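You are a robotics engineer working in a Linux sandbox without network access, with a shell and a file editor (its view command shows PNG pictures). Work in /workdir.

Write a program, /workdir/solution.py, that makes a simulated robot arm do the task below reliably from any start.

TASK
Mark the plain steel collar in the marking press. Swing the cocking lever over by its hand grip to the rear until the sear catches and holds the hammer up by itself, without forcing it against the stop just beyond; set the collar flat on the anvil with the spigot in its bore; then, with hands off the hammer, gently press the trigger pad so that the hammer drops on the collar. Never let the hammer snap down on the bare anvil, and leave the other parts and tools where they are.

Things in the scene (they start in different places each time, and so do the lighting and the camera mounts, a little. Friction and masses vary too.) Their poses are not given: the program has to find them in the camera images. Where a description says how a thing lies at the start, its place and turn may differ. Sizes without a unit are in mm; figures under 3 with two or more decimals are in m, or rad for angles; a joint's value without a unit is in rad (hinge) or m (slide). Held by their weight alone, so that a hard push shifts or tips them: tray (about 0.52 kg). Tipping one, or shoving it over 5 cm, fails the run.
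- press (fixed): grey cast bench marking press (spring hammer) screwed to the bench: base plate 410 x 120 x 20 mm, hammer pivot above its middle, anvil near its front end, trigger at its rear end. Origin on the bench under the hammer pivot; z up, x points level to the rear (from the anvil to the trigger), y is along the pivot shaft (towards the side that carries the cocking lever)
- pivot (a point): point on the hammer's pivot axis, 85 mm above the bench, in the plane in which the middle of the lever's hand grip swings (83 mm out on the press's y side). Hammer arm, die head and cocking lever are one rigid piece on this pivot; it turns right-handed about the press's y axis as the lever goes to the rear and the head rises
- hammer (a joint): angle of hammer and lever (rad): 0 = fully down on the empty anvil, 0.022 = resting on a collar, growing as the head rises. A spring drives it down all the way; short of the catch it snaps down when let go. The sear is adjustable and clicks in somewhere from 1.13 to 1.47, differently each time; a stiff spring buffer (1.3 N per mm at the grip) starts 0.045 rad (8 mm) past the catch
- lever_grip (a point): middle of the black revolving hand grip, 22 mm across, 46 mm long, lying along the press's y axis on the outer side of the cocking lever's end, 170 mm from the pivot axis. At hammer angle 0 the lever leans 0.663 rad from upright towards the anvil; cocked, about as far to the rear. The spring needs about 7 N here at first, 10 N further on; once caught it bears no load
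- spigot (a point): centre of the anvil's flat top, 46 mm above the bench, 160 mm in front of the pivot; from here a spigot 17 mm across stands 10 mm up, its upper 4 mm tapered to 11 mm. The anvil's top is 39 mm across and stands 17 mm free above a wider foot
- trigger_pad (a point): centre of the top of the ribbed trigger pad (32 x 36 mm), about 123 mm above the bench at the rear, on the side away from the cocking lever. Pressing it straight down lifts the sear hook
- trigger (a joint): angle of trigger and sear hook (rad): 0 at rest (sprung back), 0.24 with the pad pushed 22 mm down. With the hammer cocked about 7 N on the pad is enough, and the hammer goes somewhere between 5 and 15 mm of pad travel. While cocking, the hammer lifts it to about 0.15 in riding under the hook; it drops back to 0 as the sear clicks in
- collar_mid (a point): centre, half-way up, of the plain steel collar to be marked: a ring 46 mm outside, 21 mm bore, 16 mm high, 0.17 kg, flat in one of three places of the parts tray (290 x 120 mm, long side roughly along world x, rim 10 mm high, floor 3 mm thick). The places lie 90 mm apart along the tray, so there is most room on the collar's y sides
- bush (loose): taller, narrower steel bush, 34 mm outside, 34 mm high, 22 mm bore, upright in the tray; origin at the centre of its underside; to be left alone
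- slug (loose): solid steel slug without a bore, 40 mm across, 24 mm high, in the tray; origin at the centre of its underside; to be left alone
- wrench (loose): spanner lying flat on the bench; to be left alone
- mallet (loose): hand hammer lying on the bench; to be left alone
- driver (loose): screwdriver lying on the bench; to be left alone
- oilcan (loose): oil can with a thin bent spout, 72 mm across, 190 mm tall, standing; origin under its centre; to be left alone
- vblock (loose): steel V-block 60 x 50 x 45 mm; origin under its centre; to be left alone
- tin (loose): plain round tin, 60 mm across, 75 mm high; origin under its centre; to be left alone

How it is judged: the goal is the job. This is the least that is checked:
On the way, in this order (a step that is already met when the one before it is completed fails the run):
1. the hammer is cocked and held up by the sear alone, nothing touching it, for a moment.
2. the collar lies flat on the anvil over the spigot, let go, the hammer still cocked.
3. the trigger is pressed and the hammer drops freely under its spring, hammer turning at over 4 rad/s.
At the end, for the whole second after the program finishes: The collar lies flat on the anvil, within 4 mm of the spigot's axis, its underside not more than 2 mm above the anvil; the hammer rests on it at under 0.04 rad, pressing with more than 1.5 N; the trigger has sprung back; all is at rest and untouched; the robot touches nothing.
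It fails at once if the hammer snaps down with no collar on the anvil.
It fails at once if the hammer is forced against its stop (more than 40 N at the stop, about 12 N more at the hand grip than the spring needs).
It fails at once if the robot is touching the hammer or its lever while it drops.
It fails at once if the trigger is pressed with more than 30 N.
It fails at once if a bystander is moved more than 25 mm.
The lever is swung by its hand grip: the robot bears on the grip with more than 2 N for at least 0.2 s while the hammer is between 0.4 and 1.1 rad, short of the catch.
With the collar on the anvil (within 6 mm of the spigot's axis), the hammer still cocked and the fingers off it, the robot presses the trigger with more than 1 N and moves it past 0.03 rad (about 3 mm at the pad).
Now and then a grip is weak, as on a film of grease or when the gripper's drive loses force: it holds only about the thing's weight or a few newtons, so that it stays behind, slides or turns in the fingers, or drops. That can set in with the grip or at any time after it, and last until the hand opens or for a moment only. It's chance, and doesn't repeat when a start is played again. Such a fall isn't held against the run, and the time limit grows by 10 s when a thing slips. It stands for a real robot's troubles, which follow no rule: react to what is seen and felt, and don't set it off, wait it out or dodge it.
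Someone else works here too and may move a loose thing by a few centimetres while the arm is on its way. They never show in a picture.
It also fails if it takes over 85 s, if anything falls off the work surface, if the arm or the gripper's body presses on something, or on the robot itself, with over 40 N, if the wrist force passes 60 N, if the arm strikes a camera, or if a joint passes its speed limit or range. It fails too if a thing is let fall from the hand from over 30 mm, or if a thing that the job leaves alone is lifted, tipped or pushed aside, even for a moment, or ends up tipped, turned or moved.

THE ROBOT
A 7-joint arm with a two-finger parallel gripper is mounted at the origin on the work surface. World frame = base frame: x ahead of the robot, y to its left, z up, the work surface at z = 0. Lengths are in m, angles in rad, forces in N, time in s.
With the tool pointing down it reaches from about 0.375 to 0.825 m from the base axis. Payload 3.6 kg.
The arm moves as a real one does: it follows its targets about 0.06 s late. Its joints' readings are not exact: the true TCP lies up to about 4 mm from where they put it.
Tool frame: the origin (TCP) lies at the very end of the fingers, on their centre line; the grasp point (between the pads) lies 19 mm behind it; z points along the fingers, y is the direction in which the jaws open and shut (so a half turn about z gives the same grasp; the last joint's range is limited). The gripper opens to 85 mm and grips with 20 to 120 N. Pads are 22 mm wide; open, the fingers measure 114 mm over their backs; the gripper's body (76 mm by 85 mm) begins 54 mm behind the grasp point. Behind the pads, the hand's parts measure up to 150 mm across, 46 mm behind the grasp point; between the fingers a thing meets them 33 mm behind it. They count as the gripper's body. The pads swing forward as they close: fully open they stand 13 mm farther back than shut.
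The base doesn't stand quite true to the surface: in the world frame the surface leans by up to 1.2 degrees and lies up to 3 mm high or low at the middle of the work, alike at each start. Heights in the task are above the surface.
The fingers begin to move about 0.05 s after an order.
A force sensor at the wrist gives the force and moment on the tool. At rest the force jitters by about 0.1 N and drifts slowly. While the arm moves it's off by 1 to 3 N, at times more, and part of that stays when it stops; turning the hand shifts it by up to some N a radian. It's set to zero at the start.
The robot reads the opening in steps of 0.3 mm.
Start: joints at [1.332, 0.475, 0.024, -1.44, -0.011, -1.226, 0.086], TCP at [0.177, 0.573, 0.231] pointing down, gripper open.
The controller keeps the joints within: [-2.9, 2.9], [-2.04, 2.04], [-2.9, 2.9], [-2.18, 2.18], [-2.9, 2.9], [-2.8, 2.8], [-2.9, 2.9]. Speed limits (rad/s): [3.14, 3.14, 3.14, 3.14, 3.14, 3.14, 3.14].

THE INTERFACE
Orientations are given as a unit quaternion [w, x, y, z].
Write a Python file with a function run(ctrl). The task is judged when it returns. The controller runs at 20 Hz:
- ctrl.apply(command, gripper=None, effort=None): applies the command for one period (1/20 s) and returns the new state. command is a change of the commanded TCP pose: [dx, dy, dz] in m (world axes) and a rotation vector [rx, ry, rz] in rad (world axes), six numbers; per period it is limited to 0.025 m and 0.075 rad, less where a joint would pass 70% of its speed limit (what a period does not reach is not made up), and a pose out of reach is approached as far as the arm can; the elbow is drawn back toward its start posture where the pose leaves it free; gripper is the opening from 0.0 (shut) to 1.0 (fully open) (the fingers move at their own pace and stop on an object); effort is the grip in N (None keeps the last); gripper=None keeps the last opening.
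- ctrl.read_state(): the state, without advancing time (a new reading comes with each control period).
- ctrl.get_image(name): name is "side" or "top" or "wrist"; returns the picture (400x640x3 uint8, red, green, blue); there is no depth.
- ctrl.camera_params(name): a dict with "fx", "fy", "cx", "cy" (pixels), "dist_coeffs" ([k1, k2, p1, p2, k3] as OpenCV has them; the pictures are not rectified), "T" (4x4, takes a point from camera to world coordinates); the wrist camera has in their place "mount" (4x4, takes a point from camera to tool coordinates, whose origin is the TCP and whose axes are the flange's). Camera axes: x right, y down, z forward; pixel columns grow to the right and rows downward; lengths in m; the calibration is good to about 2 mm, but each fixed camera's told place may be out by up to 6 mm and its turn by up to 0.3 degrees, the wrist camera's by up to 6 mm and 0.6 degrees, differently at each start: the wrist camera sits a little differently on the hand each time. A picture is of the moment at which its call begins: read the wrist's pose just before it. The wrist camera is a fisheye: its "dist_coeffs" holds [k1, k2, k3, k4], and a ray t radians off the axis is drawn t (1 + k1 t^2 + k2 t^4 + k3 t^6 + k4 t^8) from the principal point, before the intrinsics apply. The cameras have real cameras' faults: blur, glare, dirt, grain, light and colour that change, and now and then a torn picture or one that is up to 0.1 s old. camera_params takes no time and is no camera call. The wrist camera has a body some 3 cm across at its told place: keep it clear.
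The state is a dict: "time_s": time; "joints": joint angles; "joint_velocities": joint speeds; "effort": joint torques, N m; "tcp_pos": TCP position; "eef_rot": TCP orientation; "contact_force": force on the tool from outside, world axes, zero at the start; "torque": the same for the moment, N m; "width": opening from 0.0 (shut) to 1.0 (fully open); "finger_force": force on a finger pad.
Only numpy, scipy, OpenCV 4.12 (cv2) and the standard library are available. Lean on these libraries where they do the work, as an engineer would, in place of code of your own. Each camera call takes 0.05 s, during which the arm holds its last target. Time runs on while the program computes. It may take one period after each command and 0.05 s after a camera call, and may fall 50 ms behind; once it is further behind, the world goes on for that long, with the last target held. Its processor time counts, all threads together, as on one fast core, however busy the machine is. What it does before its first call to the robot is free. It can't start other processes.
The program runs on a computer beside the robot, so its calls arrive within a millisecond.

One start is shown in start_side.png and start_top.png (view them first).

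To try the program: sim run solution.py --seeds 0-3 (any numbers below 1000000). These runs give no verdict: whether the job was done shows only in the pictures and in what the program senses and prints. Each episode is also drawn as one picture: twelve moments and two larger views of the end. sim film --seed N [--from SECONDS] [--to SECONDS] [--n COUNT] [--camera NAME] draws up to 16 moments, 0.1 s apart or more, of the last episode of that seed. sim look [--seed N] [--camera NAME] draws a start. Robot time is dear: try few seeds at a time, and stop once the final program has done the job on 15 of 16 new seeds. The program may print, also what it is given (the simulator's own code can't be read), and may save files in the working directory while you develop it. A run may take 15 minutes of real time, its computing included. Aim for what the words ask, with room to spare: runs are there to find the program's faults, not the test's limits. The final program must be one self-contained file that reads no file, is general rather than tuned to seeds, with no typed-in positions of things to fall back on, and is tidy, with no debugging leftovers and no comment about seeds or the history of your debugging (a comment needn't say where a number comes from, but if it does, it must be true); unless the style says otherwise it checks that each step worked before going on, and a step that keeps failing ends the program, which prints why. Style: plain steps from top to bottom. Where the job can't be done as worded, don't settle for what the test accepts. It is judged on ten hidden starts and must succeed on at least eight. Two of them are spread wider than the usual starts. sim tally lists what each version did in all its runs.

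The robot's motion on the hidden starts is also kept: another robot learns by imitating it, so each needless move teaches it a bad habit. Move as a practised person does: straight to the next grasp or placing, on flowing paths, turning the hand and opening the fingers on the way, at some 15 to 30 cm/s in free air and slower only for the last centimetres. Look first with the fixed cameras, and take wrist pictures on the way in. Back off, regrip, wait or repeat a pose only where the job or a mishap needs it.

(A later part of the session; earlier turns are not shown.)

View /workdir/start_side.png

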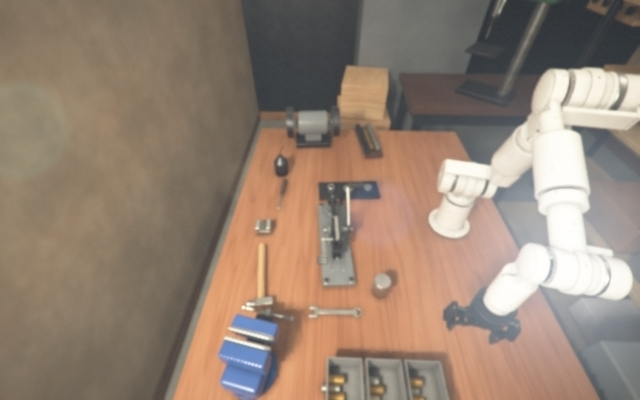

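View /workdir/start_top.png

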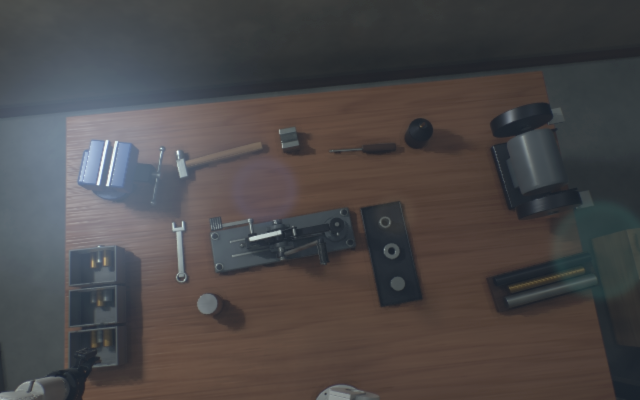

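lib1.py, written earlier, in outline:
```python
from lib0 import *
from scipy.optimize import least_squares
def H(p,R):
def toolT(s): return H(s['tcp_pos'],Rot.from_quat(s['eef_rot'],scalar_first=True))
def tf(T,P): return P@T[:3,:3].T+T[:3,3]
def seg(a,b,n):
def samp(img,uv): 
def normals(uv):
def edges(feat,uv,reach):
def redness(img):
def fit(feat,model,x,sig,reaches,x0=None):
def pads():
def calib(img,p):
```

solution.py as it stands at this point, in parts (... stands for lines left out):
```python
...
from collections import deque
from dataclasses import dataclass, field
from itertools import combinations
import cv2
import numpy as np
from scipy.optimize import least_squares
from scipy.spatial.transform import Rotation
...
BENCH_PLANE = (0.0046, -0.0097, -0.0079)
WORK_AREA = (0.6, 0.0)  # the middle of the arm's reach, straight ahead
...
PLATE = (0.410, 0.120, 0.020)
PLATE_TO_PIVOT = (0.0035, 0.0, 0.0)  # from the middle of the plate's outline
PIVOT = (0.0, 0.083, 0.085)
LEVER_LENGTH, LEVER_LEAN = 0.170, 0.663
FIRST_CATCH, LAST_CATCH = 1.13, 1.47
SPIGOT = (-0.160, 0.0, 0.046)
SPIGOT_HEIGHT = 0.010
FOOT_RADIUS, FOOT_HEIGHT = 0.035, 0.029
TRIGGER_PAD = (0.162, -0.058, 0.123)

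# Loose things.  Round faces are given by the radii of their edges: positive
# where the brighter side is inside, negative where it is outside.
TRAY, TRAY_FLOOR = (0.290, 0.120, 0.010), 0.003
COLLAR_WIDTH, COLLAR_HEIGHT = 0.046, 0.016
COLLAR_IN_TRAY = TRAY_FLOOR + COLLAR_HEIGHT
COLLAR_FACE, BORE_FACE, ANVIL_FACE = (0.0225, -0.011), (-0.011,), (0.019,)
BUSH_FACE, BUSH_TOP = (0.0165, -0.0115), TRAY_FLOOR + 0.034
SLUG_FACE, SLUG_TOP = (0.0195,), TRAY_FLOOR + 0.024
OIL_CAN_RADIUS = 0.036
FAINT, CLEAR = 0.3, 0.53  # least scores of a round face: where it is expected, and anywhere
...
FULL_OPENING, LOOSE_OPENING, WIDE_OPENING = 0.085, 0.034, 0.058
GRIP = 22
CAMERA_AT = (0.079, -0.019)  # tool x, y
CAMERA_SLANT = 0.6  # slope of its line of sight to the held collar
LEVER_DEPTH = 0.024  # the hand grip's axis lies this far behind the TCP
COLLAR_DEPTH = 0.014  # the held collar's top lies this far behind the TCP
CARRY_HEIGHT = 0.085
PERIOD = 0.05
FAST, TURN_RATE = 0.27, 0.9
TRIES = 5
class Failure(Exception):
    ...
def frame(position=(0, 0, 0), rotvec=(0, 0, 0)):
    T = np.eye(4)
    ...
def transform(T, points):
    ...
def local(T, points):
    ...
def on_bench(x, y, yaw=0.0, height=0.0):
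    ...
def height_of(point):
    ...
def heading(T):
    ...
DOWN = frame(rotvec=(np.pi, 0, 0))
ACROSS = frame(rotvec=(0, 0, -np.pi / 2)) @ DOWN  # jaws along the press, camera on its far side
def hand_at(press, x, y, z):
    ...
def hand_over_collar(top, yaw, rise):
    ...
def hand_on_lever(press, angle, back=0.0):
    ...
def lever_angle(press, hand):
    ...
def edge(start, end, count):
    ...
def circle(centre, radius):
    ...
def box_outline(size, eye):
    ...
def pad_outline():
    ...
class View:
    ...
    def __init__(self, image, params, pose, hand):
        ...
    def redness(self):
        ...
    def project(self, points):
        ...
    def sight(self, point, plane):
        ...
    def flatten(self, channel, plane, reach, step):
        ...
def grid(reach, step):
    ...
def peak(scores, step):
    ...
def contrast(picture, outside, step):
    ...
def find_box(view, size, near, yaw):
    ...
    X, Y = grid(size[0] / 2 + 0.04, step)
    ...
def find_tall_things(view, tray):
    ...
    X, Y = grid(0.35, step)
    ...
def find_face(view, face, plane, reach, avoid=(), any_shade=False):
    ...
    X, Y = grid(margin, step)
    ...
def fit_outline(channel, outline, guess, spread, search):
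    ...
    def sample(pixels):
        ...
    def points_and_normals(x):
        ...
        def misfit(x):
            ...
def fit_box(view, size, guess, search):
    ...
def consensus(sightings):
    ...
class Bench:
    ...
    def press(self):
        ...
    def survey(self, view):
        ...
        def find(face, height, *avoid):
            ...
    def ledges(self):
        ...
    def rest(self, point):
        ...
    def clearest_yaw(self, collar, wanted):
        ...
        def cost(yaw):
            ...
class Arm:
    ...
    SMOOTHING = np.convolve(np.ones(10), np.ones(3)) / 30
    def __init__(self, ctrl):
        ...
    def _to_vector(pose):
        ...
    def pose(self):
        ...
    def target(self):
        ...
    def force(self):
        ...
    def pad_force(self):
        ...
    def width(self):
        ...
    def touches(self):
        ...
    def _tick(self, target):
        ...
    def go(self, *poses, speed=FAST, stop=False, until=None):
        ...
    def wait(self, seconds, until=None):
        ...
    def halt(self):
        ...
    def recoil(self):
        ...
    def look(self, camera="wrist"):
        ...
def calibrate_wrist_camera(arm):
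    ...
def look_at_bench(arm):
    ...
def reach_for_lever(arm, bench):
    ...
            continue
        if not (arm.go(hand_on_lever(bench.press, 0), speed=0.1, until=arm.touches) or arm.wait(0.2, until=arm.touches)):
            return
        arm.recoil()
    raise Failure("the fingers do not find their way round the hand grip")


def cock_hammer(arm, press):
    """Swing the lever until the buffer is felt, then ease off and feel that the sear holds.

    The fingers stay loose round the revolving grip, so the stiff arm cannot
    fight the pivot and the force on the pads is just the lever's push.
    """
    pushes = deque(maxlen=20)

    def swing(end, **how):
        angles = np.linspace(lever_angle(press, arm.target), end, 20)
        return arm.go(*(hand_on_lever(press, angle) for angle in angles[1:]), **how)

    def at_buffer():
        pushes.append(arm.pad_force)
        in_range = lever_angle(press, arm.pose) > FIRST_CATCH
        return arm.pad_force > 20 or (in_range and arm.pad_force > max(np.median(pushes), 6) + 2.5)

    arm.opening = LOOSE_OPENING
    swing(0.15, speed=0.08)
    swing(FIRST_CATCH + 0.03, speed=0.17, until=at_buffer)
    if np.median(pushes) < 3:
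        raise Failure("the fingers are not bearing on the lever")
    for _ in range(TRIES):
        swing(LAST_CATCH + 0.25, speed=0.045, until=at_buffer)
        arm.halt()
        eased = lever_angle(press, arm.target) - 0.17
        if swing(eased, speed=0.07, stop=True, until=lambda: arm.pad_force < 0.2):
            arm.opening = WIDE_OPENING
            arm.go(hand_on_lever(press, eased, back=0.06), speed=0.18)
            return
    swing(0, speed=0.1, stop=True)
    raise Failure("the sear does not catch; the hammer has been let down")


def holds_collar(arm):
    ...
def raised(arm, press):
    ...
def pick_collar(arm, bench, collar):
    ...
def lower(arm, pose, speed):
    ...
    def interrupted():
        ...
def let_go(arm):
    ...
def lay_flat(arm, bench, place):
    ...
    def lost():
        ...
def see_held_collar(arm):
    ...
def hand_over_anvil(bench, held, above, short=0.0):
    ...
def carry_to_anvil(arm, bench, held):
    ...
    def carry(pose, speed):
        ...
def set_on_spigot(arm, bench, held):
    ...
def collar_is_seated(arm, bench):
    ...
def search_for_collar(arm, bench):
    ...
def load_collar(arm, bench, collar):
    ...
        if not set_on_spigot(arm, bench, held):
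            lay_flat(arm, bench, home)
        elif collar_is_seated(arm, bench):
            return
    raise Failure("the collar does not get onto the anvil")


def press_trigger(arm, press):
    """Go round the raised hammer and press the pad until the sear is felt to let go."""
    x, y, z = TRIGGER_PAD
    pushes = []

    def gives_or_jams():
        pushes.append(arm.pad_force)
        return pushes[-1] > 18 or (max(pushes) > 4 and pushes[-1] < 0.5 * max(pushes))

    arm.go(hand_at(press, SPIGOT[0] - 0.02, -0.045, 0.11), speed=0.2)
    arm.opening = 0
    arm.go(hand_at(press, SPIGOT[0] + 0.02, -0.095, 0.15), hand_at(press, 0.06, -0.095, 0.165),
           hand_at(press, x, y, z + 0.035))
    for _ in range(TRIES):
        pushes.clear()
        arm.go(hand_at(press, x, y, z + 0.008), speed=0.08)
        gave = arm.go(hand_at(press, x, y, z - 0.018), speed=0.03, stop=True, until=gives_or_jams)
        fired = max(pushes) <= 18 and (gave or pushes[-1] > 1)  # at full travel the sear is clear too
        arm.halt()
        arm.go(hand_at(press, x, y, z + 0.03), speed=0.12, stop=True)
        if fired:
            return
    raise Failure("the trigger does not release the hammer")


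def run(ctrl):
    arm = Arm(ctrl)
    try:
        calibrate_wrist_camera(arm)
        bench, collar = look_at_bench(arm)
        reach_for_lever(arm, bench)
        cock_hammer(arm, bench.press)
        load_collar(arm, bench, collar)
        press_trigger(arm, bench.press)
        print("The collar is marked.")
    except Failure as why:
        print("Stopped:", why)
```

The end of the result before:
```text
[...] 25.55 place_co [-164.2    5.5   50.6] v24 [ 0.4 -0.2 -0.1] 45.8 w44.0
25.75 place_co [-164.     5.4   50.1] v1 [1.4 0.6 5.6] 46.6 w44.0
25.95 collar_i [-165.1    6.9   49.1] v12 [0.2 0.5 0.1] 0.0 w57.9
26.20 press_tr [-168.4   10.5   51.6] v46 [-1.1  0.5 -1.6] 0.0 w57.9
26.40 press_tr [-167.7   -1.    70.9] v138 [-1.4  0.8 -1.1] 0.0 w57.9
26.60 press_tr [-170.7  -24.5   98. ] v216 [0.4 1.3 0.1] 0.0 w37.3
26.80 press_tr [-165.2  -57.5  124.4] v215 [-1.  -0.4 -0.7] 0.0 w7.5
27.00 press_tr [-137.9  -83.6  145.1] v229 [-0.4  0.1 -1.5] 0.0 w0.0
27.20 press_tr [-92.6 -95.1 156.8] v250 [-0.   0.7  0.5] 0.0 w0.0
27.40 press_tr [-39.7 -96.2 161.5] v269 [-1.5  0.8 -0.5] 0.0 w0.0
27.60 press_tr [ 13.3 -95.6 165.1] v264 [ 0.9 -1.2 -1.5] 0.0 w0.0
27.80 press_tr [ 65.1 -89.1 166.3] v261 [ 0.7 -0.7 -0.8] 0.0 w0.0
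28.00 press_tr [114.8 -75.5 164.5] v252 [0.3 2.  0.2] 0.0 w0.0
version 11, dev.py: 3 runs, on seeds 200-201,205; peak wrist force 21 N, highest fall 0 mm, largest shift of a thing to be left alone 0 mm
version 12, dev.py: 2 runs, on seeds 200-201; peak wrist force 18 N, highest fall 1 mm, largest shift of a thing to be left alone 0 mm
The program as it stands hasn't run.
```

```bash
cd /workdir && python -m pyflakes solution.py 2>&1 | head; sim run solution.py --seeds 300-305
```

```text
seed 300: ran (21.58 s, 0.13 s of it while the program computed)
  peaks (forces smoothed over 0.04 s; joint_speed as a share of its limit): {'wrist_N': 16.77, 'joint_speed': 0.44}
  printed:
    The collar is marked.
seed 301: ran (21.24 s, 0.19 s of it while the program computed)
  peaks (forces smoothed over 0.04 s; joint_speed as a share of its limit): {'wrist_N': 14.2, 'joint_speed': 0.46}
  printed:
    The collar is marked.
seed 302: ran (21.47 s, 0.12 s of it while the program computed)
  peaks (forces smoothed over 0.04 s; joint_speed as a share of its limit): {'wrist_N': 15.97, 'joint_speed': 0.44}
  printed:
    The collar is marked.
seed 303: ran (21.21 s, 0.16 s of it while the program computed)
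  peaks (forces smoothed over 0.04 s; joint_speed as a share of its limit): {'wrist_N': 16.7, 'joint_speed': 0.35}
  printed:
    The collar is marked.
seed 304: ran (21.36 s, 0.16 s of it while the program computed)
  peaks (forces smoothed over 0.04 s; joint_speed as a share of its limit): {'wrist_N': 16.98, 'joint_speed': 0.38}
  printed:
    The collar is marked.
seed 305: ran (20.66 s, 0.16 s of it while the program computed)
  peaks (forces smoothed over 0.04 s; joint_speed as a share of its limit): {'wrist_N': 16.18, 'joint_speed': 0.43}
  printed:
    The collar is marked.
seed 300 drawn, picture: /workdir/pics/film_49_300.png
seed 301 drawn, picture: /workdir/pics/film_49_301.png
seed 302 drawn, picture: /workdir/pics/film_49_302.png
seed 303 drawn, picture: /workdir/pics/film_49_303.png
seed 304 drawn, picture: /workdir/pics/film_49_304.png
seed 305 drawn, picture: /workdir/pics/film_49_305.png
6 run
```

```bash
cd /workdir && cat > ends.py <<'E'
import sys,cv2,numpy as np,glob,os
rows=[]
for s in sys.argv[1:]:
    f=max(glob.glob('pics/film_*_%s.png'%s),key=os.path.getmtime); im=cv2.imread(f)[675:]
    a=cv2.resize(im[130:310,250:580],None,fx=2,fy=2,interpolation=cv2.INTER_CUBIC); b=cv2.resize(im[130:370,700:1140],None,fx=1.5,fy=1.5,interpolation=cv2.INTER_CUBIC)
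    r=np.hstack([a,b]); cv2.putText(r,s,(5,25),0,.8,(0,255,255),2); rows.append(r)
cv2.imwrite('a.png',np.vstack(rows))
E
python ends.py 300 301 302; cp a.png b.png; python ends.py 303 304 305; sim tally | tail -2
```

View /workdir/b.png

View /workdir/a.png

```text
version 12, dev.py: 2 runs, on seeds 200-201; peak wrist force 18 N, highest fall 1 mm, largest shift of a thing to be left alone 0 mm
version 13, solution.py as it stands: 6 runs, on seeds 300-305; peak wrist force 17 N, highest fall 0 mm, largest shift of a thing to be left alone 0 mm
```

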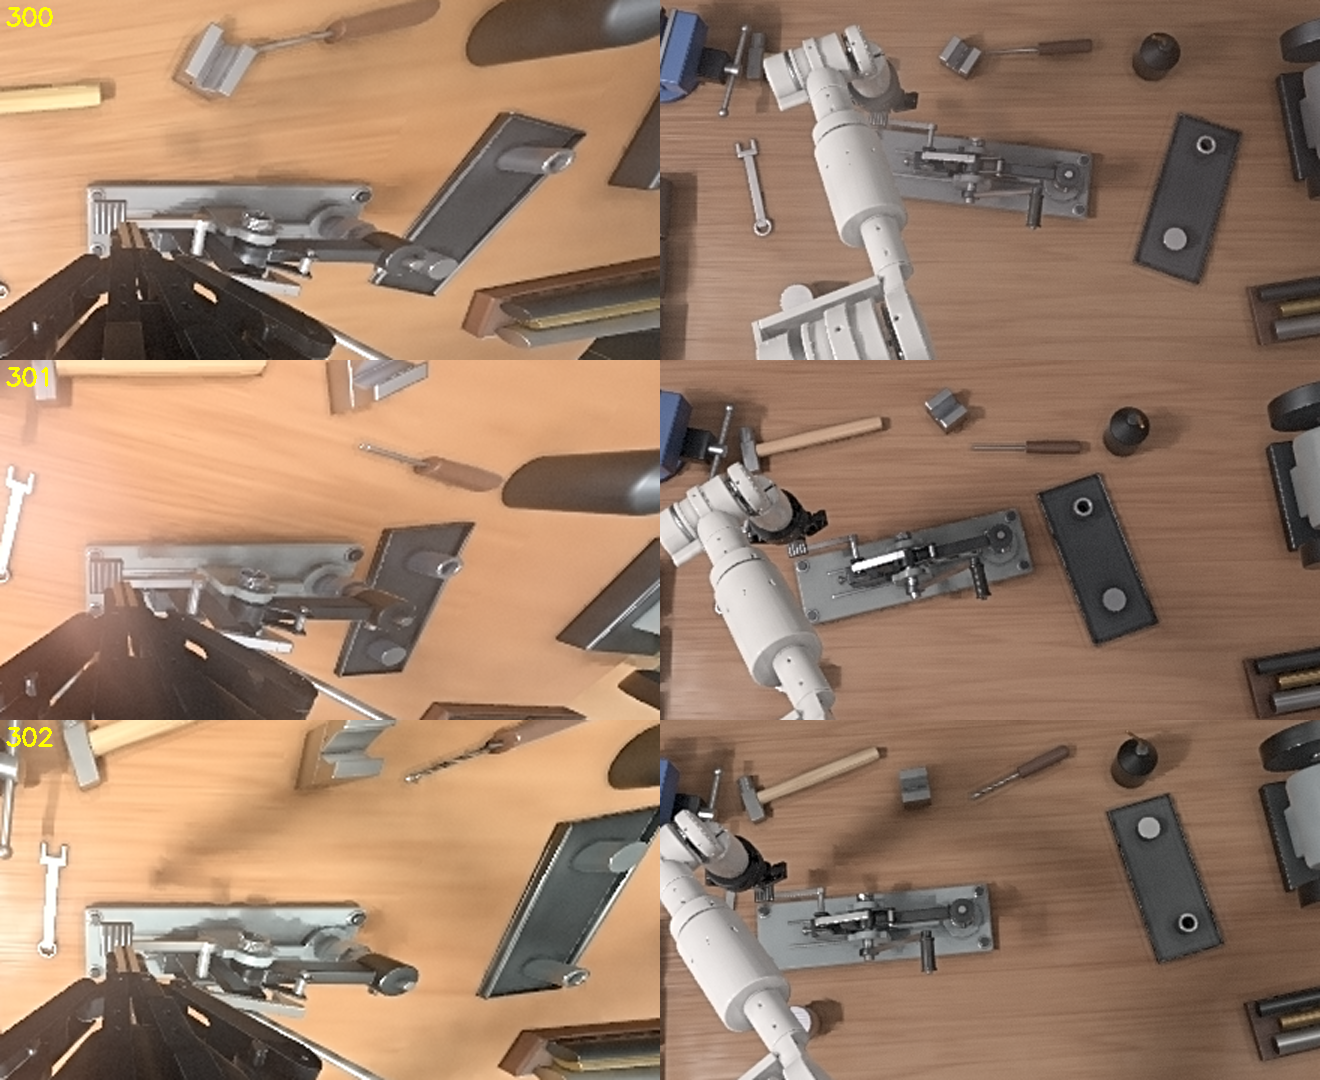

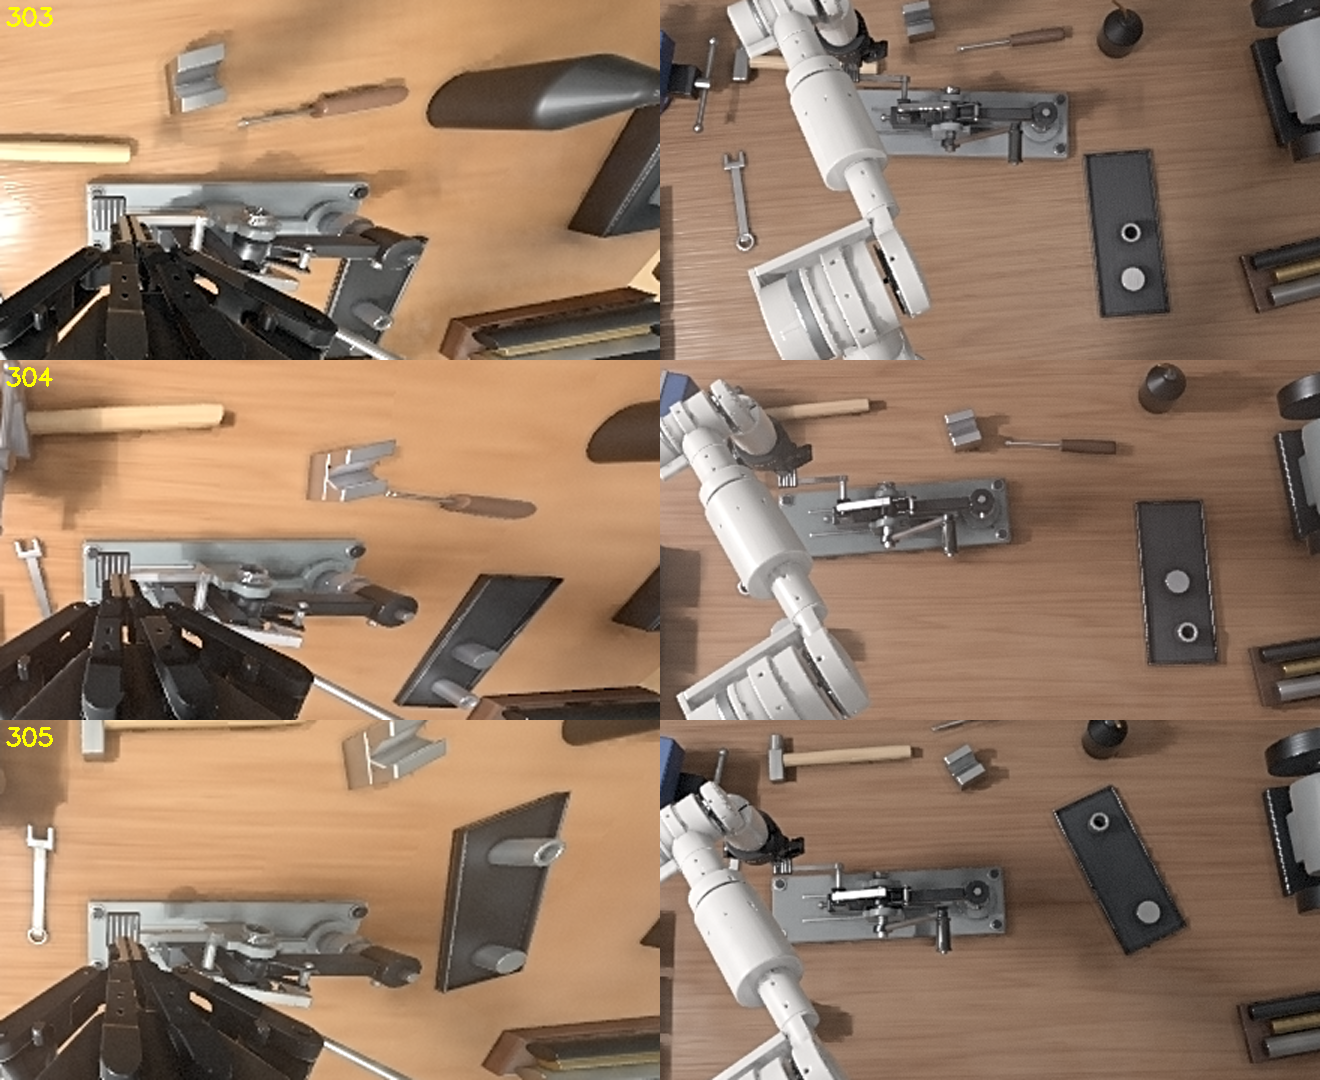

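```bash
cd /workdir && sim run solution.py --seeds 306-310 | grep -v drawn; sim tally | tail -1
```

```text
seed 306: ran (24.77 s, 0.12 s of it while the program computed)
  peaks (forces smoothed over 0.04 s; joint_speed as a share of its limit): {'wrist_N': 14.89, 'joint_speed': 0.46}
  printed:
    The collar is not on the anvil yet; looking for it again.
    The collar is marked.
seed 307: ran (21.94 s, 0.14 s of it while the program computed)
  peaks (forces smoothed over 0.04 s; joint_speed as a share of its limit): {'wrist_N': 16.68, 'joint_speed': 0.37}
  printed:
    The collar is marked.
seed 308: ran (21.32 s, 0.17 s of it while the program computed)
  peaks (forces smoothed over 0.04 s; joint_speed as a share of its limit): {'wrist_N': 16.85, 'joint_speed': 0.37}
  printed:
    The collar is marked.
seed 309: ran (20.79 s, 0.14 s of it while the program computed)
  peaks (forces smoothed over 0.04 s; joint_speed as a share of its limit): {'wrist_N': 15.4, 'joint_speed': 0.44}
  printed:
    The collar is marked.
seed 310: ran (21.5 s, 0.15 s of it while the program computed)
  peaks (forces smoothed over 0.04 s; joint_speed as a share of its limit): {'wrist_N': 15.05, 'joint_speed': 0.35}
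  printed:
    The collar is marked.
5 run
version 13, solution.py as it stands: 11 runs, on seeds 300-310; peak wrist force 17 N, highest fall 0 mm, largest shift of a thing to be left alone 0 mm
```

```bash
cd /workdir && python ends.py 306 307 308; cp a.png b.png; python ends.py 309 310; sim film --seed 306 --from 11.5 --to 18 --n 16 --camera wrist
```

View /workdir/b.png

View /workdir/a.png

```text
picture: /workdir/pics/part_0_306.png
```

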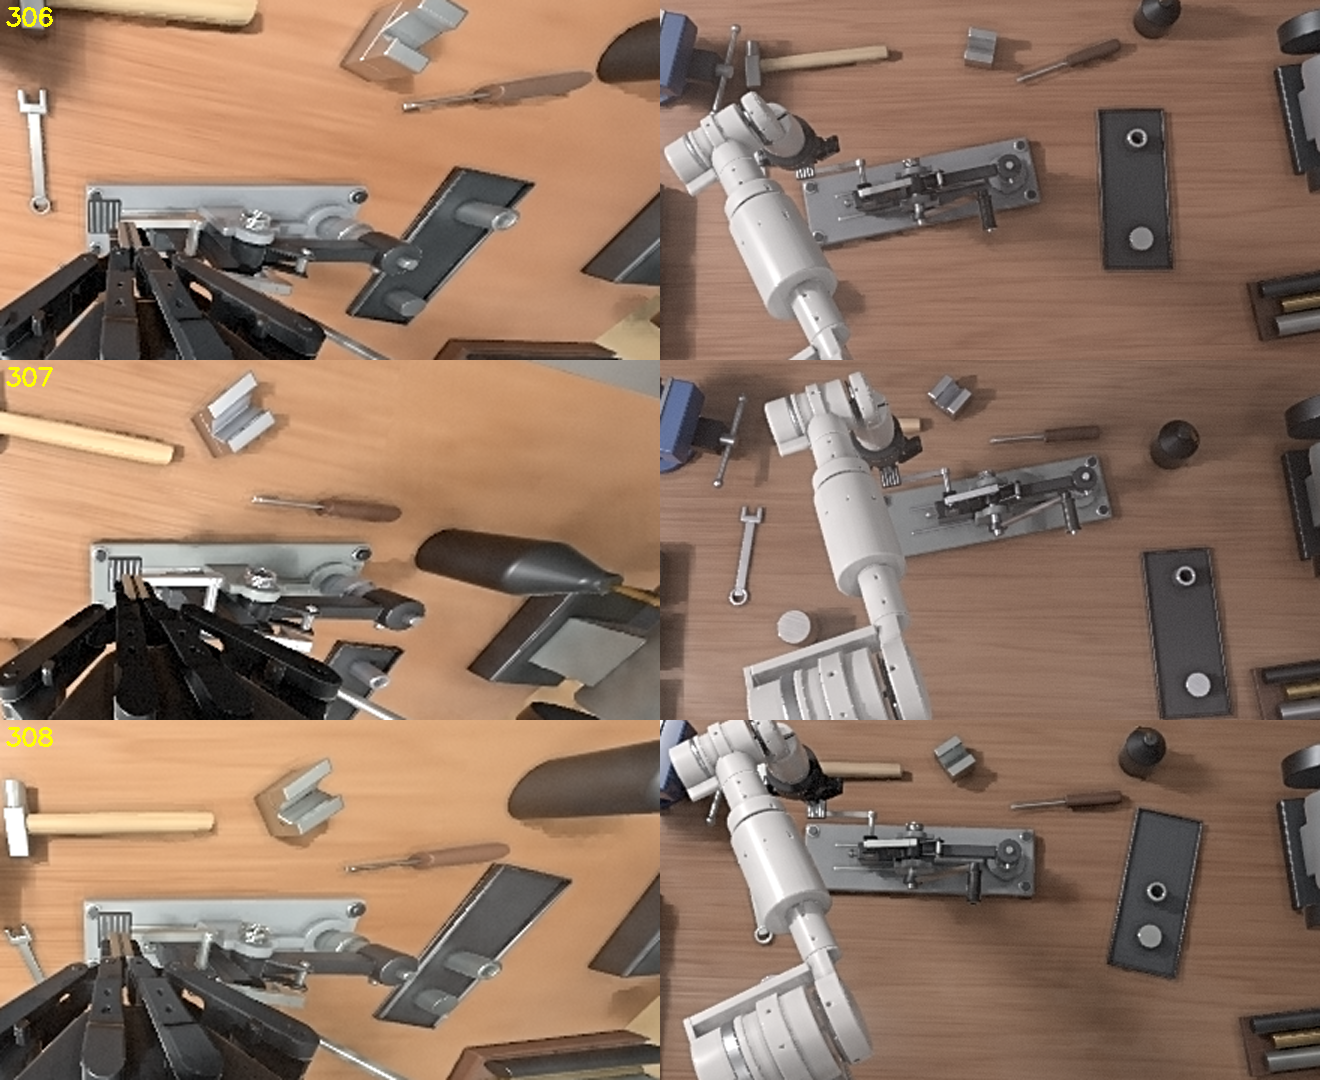

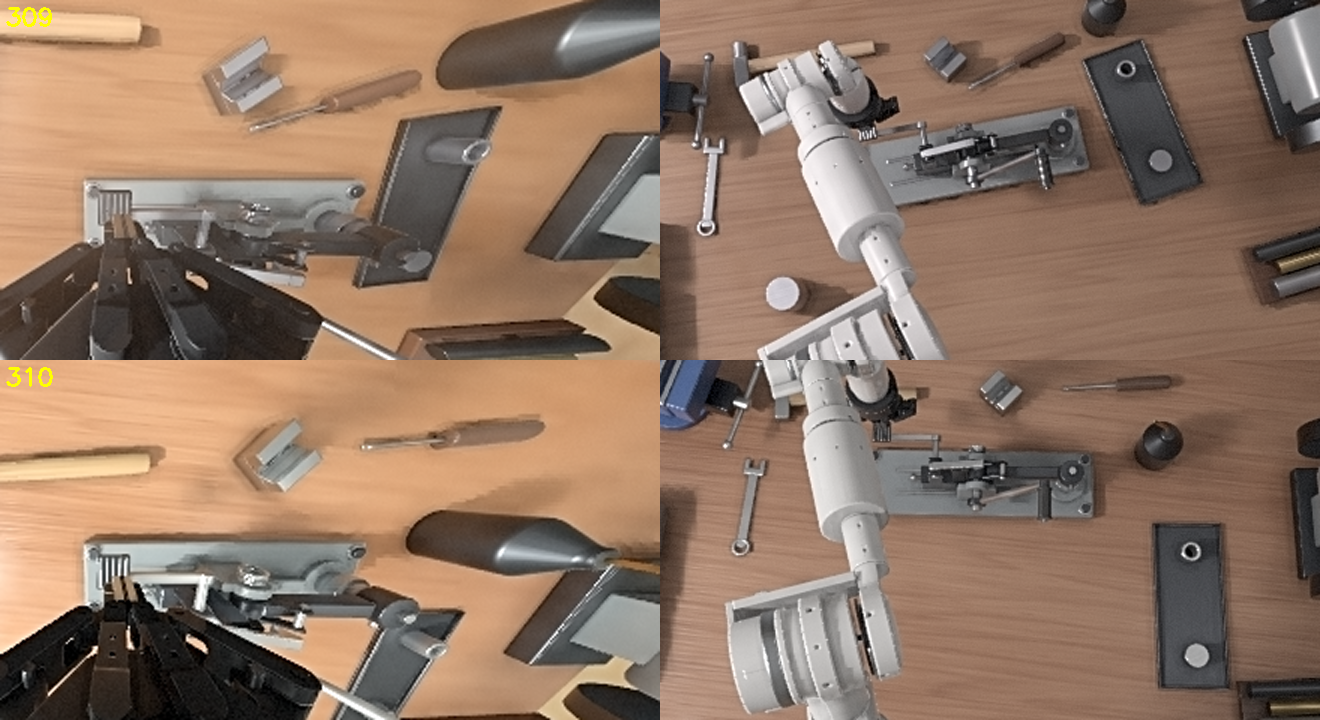

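View /workdir/pics/part_0_306.png

```bash
cd /workdir && cat > tp.py <<'E'
import pickle,glob,cv2,numpy as np,solution as S
from lib1 import toolT
out=[]
for f in sorted(glob.glob('d/r*.pkl')):
    o=pickle.load(open(f,'rb'))
    if o.get('press') is None: continue
    L=[l for l in o['log'] if l['tag']=='cock_hammer']
    if not L: continue
    a=max(S.lever_angle(o['press'],toolT(l)) for l in L)
    w=[p for p in o['pics'] if p[0]=='top'][0]
    V=S.View(w[2],o['cams']['top'],np.array(o['cams']['top']['T']),None)
    pl=np.r_[o['press'][:2,3],S.heading(o['press'])]
    pl,q=S.fit_box(V,S.PLATE,pl,8); P=S.on_bench(*pl)@S.frame(S.PLATE_TO_PIVOT)
    im=V.flatten(V.image.copy(),P@S.frame(S.TRIGGER_PAD),.05,.0005).clip(0,255).astype(np.uint8)[...,::-1].copy()
    cv2.drawMarker(im,(100,100),(0,0,255),0,14); cv2.rectangle(im,(68,64),(132,136),(0,255,0),1)
    T=[l for l in o['log'] if l['tag']=='press_trigger' and l['finger_force']>0]
    z=S.local(o['press'],T[0]['tcp_pos'])[2]*1e3 if T else 0
    cv2.putText(im,'%.2f z%.0f'%(a,z),(3,16),0,.55,(0,255,255),1); out.append((a,im))
out.sort(key=lambda t:t[0]); ims=[i for _,i in out]
while len(ims)%6: ims.append(0*ims[0])
cv2.imwrite('a.png',np.vstack([np.hstack(ims[i:i+6]) for i in range(0,len(ims),6)]))
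E
python tp.py
```

View /workdir/a.png

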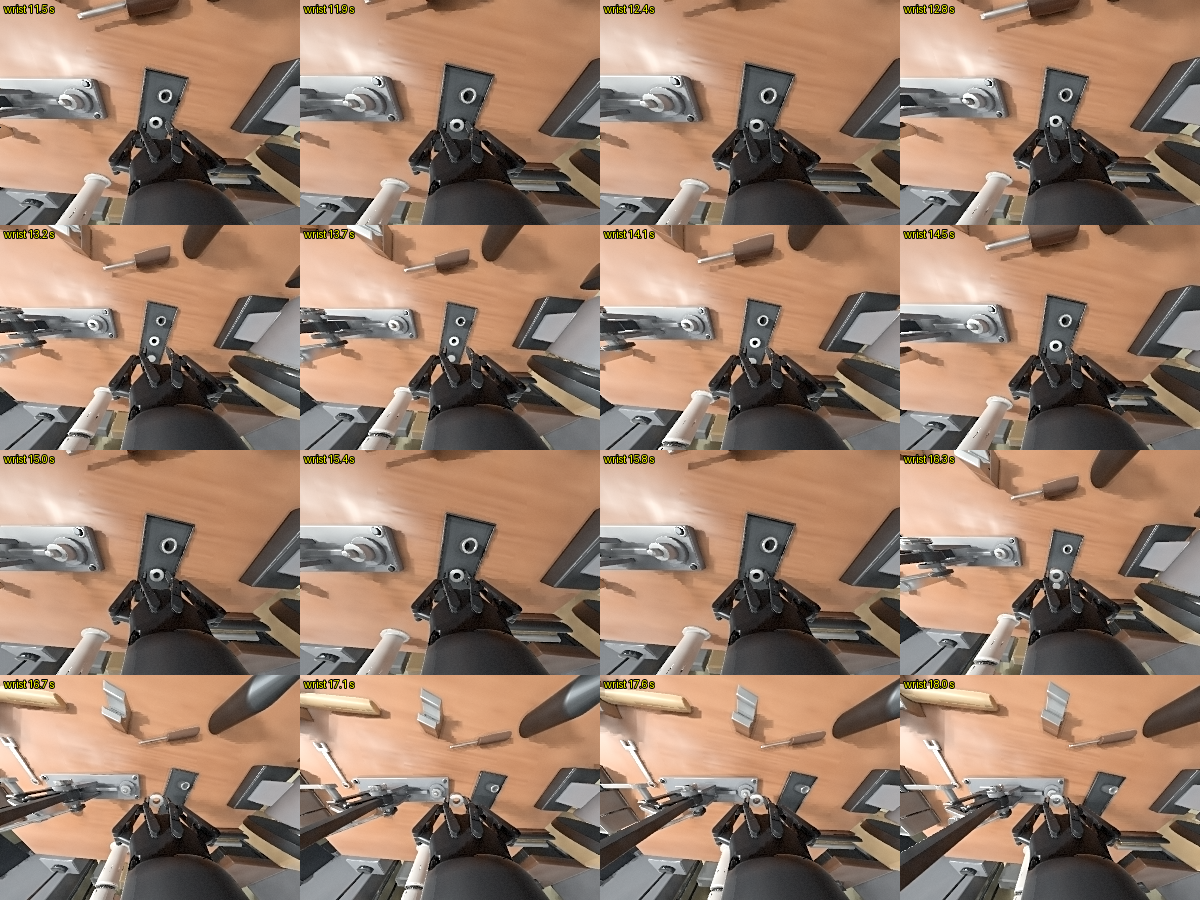

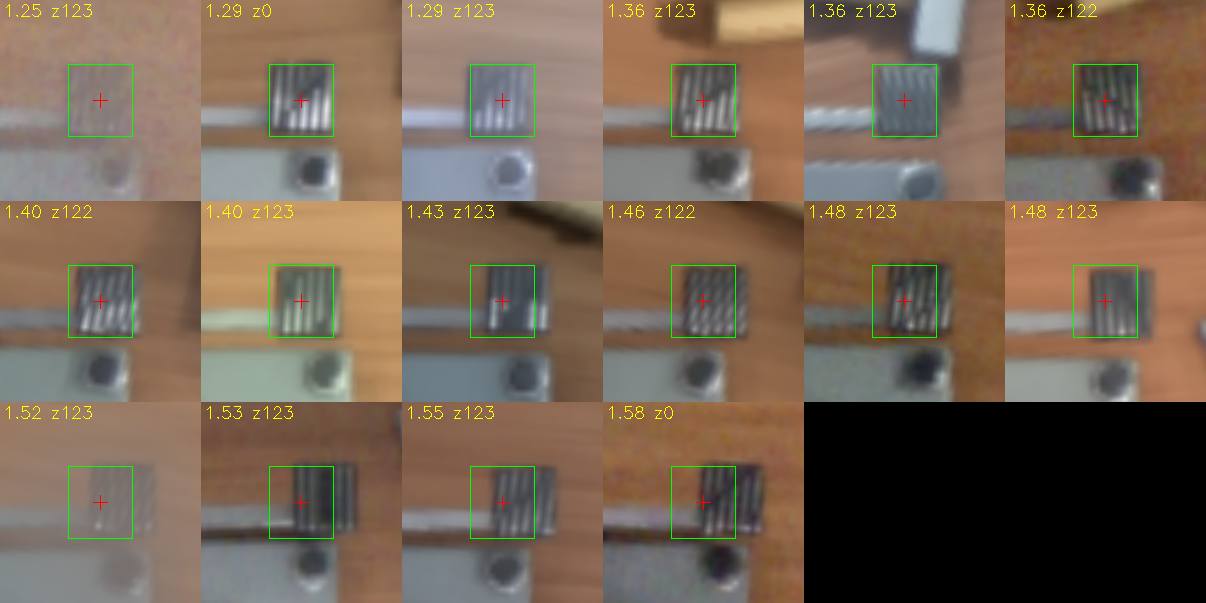

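```bash
cd /workdir && python - <<'E'
s=open('solution.py').read()
def rep(a,b):
    global s
    assert s.count(a)==1,a
    s=s.replace(a,b)
rep("TRIGGER_PAD = (0.162, -0.058, 0.123)\n","""# The trigger is adjusted with the sear: the farther the lever swings, the farther back its pad.
TRIGGER_PAD, MIDDLE_SWING, PAD_SHIFT = (0.168, -0.058, 0.123), 1.42, 0.048  # the shift is per rad
""")
rep("""    fight the pivot and the force on the pads is just the lever's push.
""","""    fight the pivot and the force on the pads is just the lever's push.
    Returns how far the hand has swung.
""")
rep("""        eased = lever_angle(press, arm.target) - 0.17
""","""        swung = lever_angle(press, arm.target)
        eased = swung - 0.17
""")
rep("""back=0.06), speed=0.18)
            return
""","""back=0.06), speed=0.18)
            return swung
""")
rep("def press_trigger(arm, press):","def press_trigger(arm, press, swung):")
rep("    x, y, z = TRIGGER_PAD\n","    x, y, z = np.add(TRIGGER_PAD, (PAD_SHIFT * (swung - MIDDLE_SWING), 0, 0))\n")
rep("        cock_hammer(arm, bench.press)\n","        swung = cock_hammer(arm, bench.press)\n")
rep("press_trigger(arm, bench.press)\n","press_trigger(arm, bench.press, swung)\n")
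open('solution.py','w').write(s)
E
sed -i 's/S.frame(S.TRIGGER_PAD)/S.frame(np.add(S.TRIGGER_PAD,(S.PAD_SHIFT*(a-S.MIDDLE_SWING),0,0)))/' tp.py; python tp.py
python - <<'E'
import pickle,glob,numpy as np,solution as S
np.set_printoptions(precision=2,suppress=True,linewidth=200)
for f in sorted(glob.glob('d/r*.pkl')):
    o=pickle.load(open(f,'rb'))
    if o.get('press') is None: continue
    L=o['log']; P=np.array([l['tcp_pos'] for l in L]); r=np.hypot(*P[:,:2].T); J=np.array([l['joints'] for l in L])
    print(f,o['press'][:2,3],'%.0f'%np.degrees(S.heading(o['press'])),'rmin %.3f %s rmax %.3f %s'%(r.min(),L[r.argmin()]['tag'][:6],r.max(),L[r.argmax()]['tag'][:6]),'j4',J[:,3].min().round(2),J[:,3].max().round(2),'j7',J[:,6].min().round(2),J[:,6].max().round(2))
E
```

View /workdir/a.png

```text
d/r5099.pkl [0.53 0.04] 87 rmin 0.390 r rmax 0.634 go j4 -1.9 -1.42 j7 -1.55 0.94
d/r510.pkl [0.52 0.14] 92 rmin 0.401 reach_ rmax 0.648 press_ j4 -1.93 -1.39 j7 -0.74 0.94
d/r68056.pkl [0.6  0.17] 103 rmin 0.473 reach_ rmax 0.724 press_ j4 -1.72 -1.11 j7 -0.56 0.66
d/r69152.pkl [0.55 0.14] 78 rmin 0.425 reach_ rmax 0.707 press_ j4 -1.9 -1.19 j7 -0.23 0.99
d/r7061.pkl [0.55 0.  ] 82 rmin 0.384 reach_ rmax 0.650 press_ j4 -1.92 -1.37 j7 -0.59 0.8
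d/r72464.pkl [0.52 0.05] 83 rmin 0.382 reach_ rmax 0.668 pick_c j4 -1.92 -1.38 j7 -0.49 0.83
d/r73746.pkl [0.51 0.02] 91 rmin 0.376 reach_ rmax 0.655 pick_c j4 -1.92 -1.43 j7 -0.68 0.83
d/r77906.pkl [0.53 0.12] 84 rmin 0.411 reach_ rmax 0.676 press_ j4 -1.88 -1.3 j7 -0.36 0.89
d/r79545.pkl [0.52 0.02] 78 rmin 0.378 reach_ rmax 0.707 pick_c j4 -1.94 -1.25 j7 -0.48 0.93
d/r82136.pkl [0.52 0.15] 85 rmin 0.408 reach_ rmax 0.671 press_ j4 -1.89 -1.32 j7 -0.55 1.0
d/r85319.pkl [ 0.53 -0.05] 77 rmin 0.362 reach_ rmax 0.704 pick_c j4 -1.96 -1.26 j7 -1.13 0.88
d/r87126.pkl [0.61 0.02] 96 rmin 0.426 reach_ rmax 0.718 press_ j4 -1.81 -1.15 j7 -0.7 0.6
d/r88407.pkl [0.58 0.16] 92 rmin 0.458 reach_ rmax 0.715 press_ j4 -1.94 -1.16 j7 -1.3 0.84
d/r92585.pkl [0.55 0.14] 93 rmin 0.435 r rmax 0.678 go j4 -1.81 -1.27 j7 -0.56 0.79
d/r95828.pkl [0.6  0.02] 81 rmin 0.412 reach_ rmax 0.705 press_ j4 -1.87 -1.19 j7 -0.44 0.79
d/r98761.pkl [0.56 0.13] 81 rmin 0.433 reach_ rmax 0.705 press_ j4 -1.93 -1.19 j7 -0.55 0.92
```

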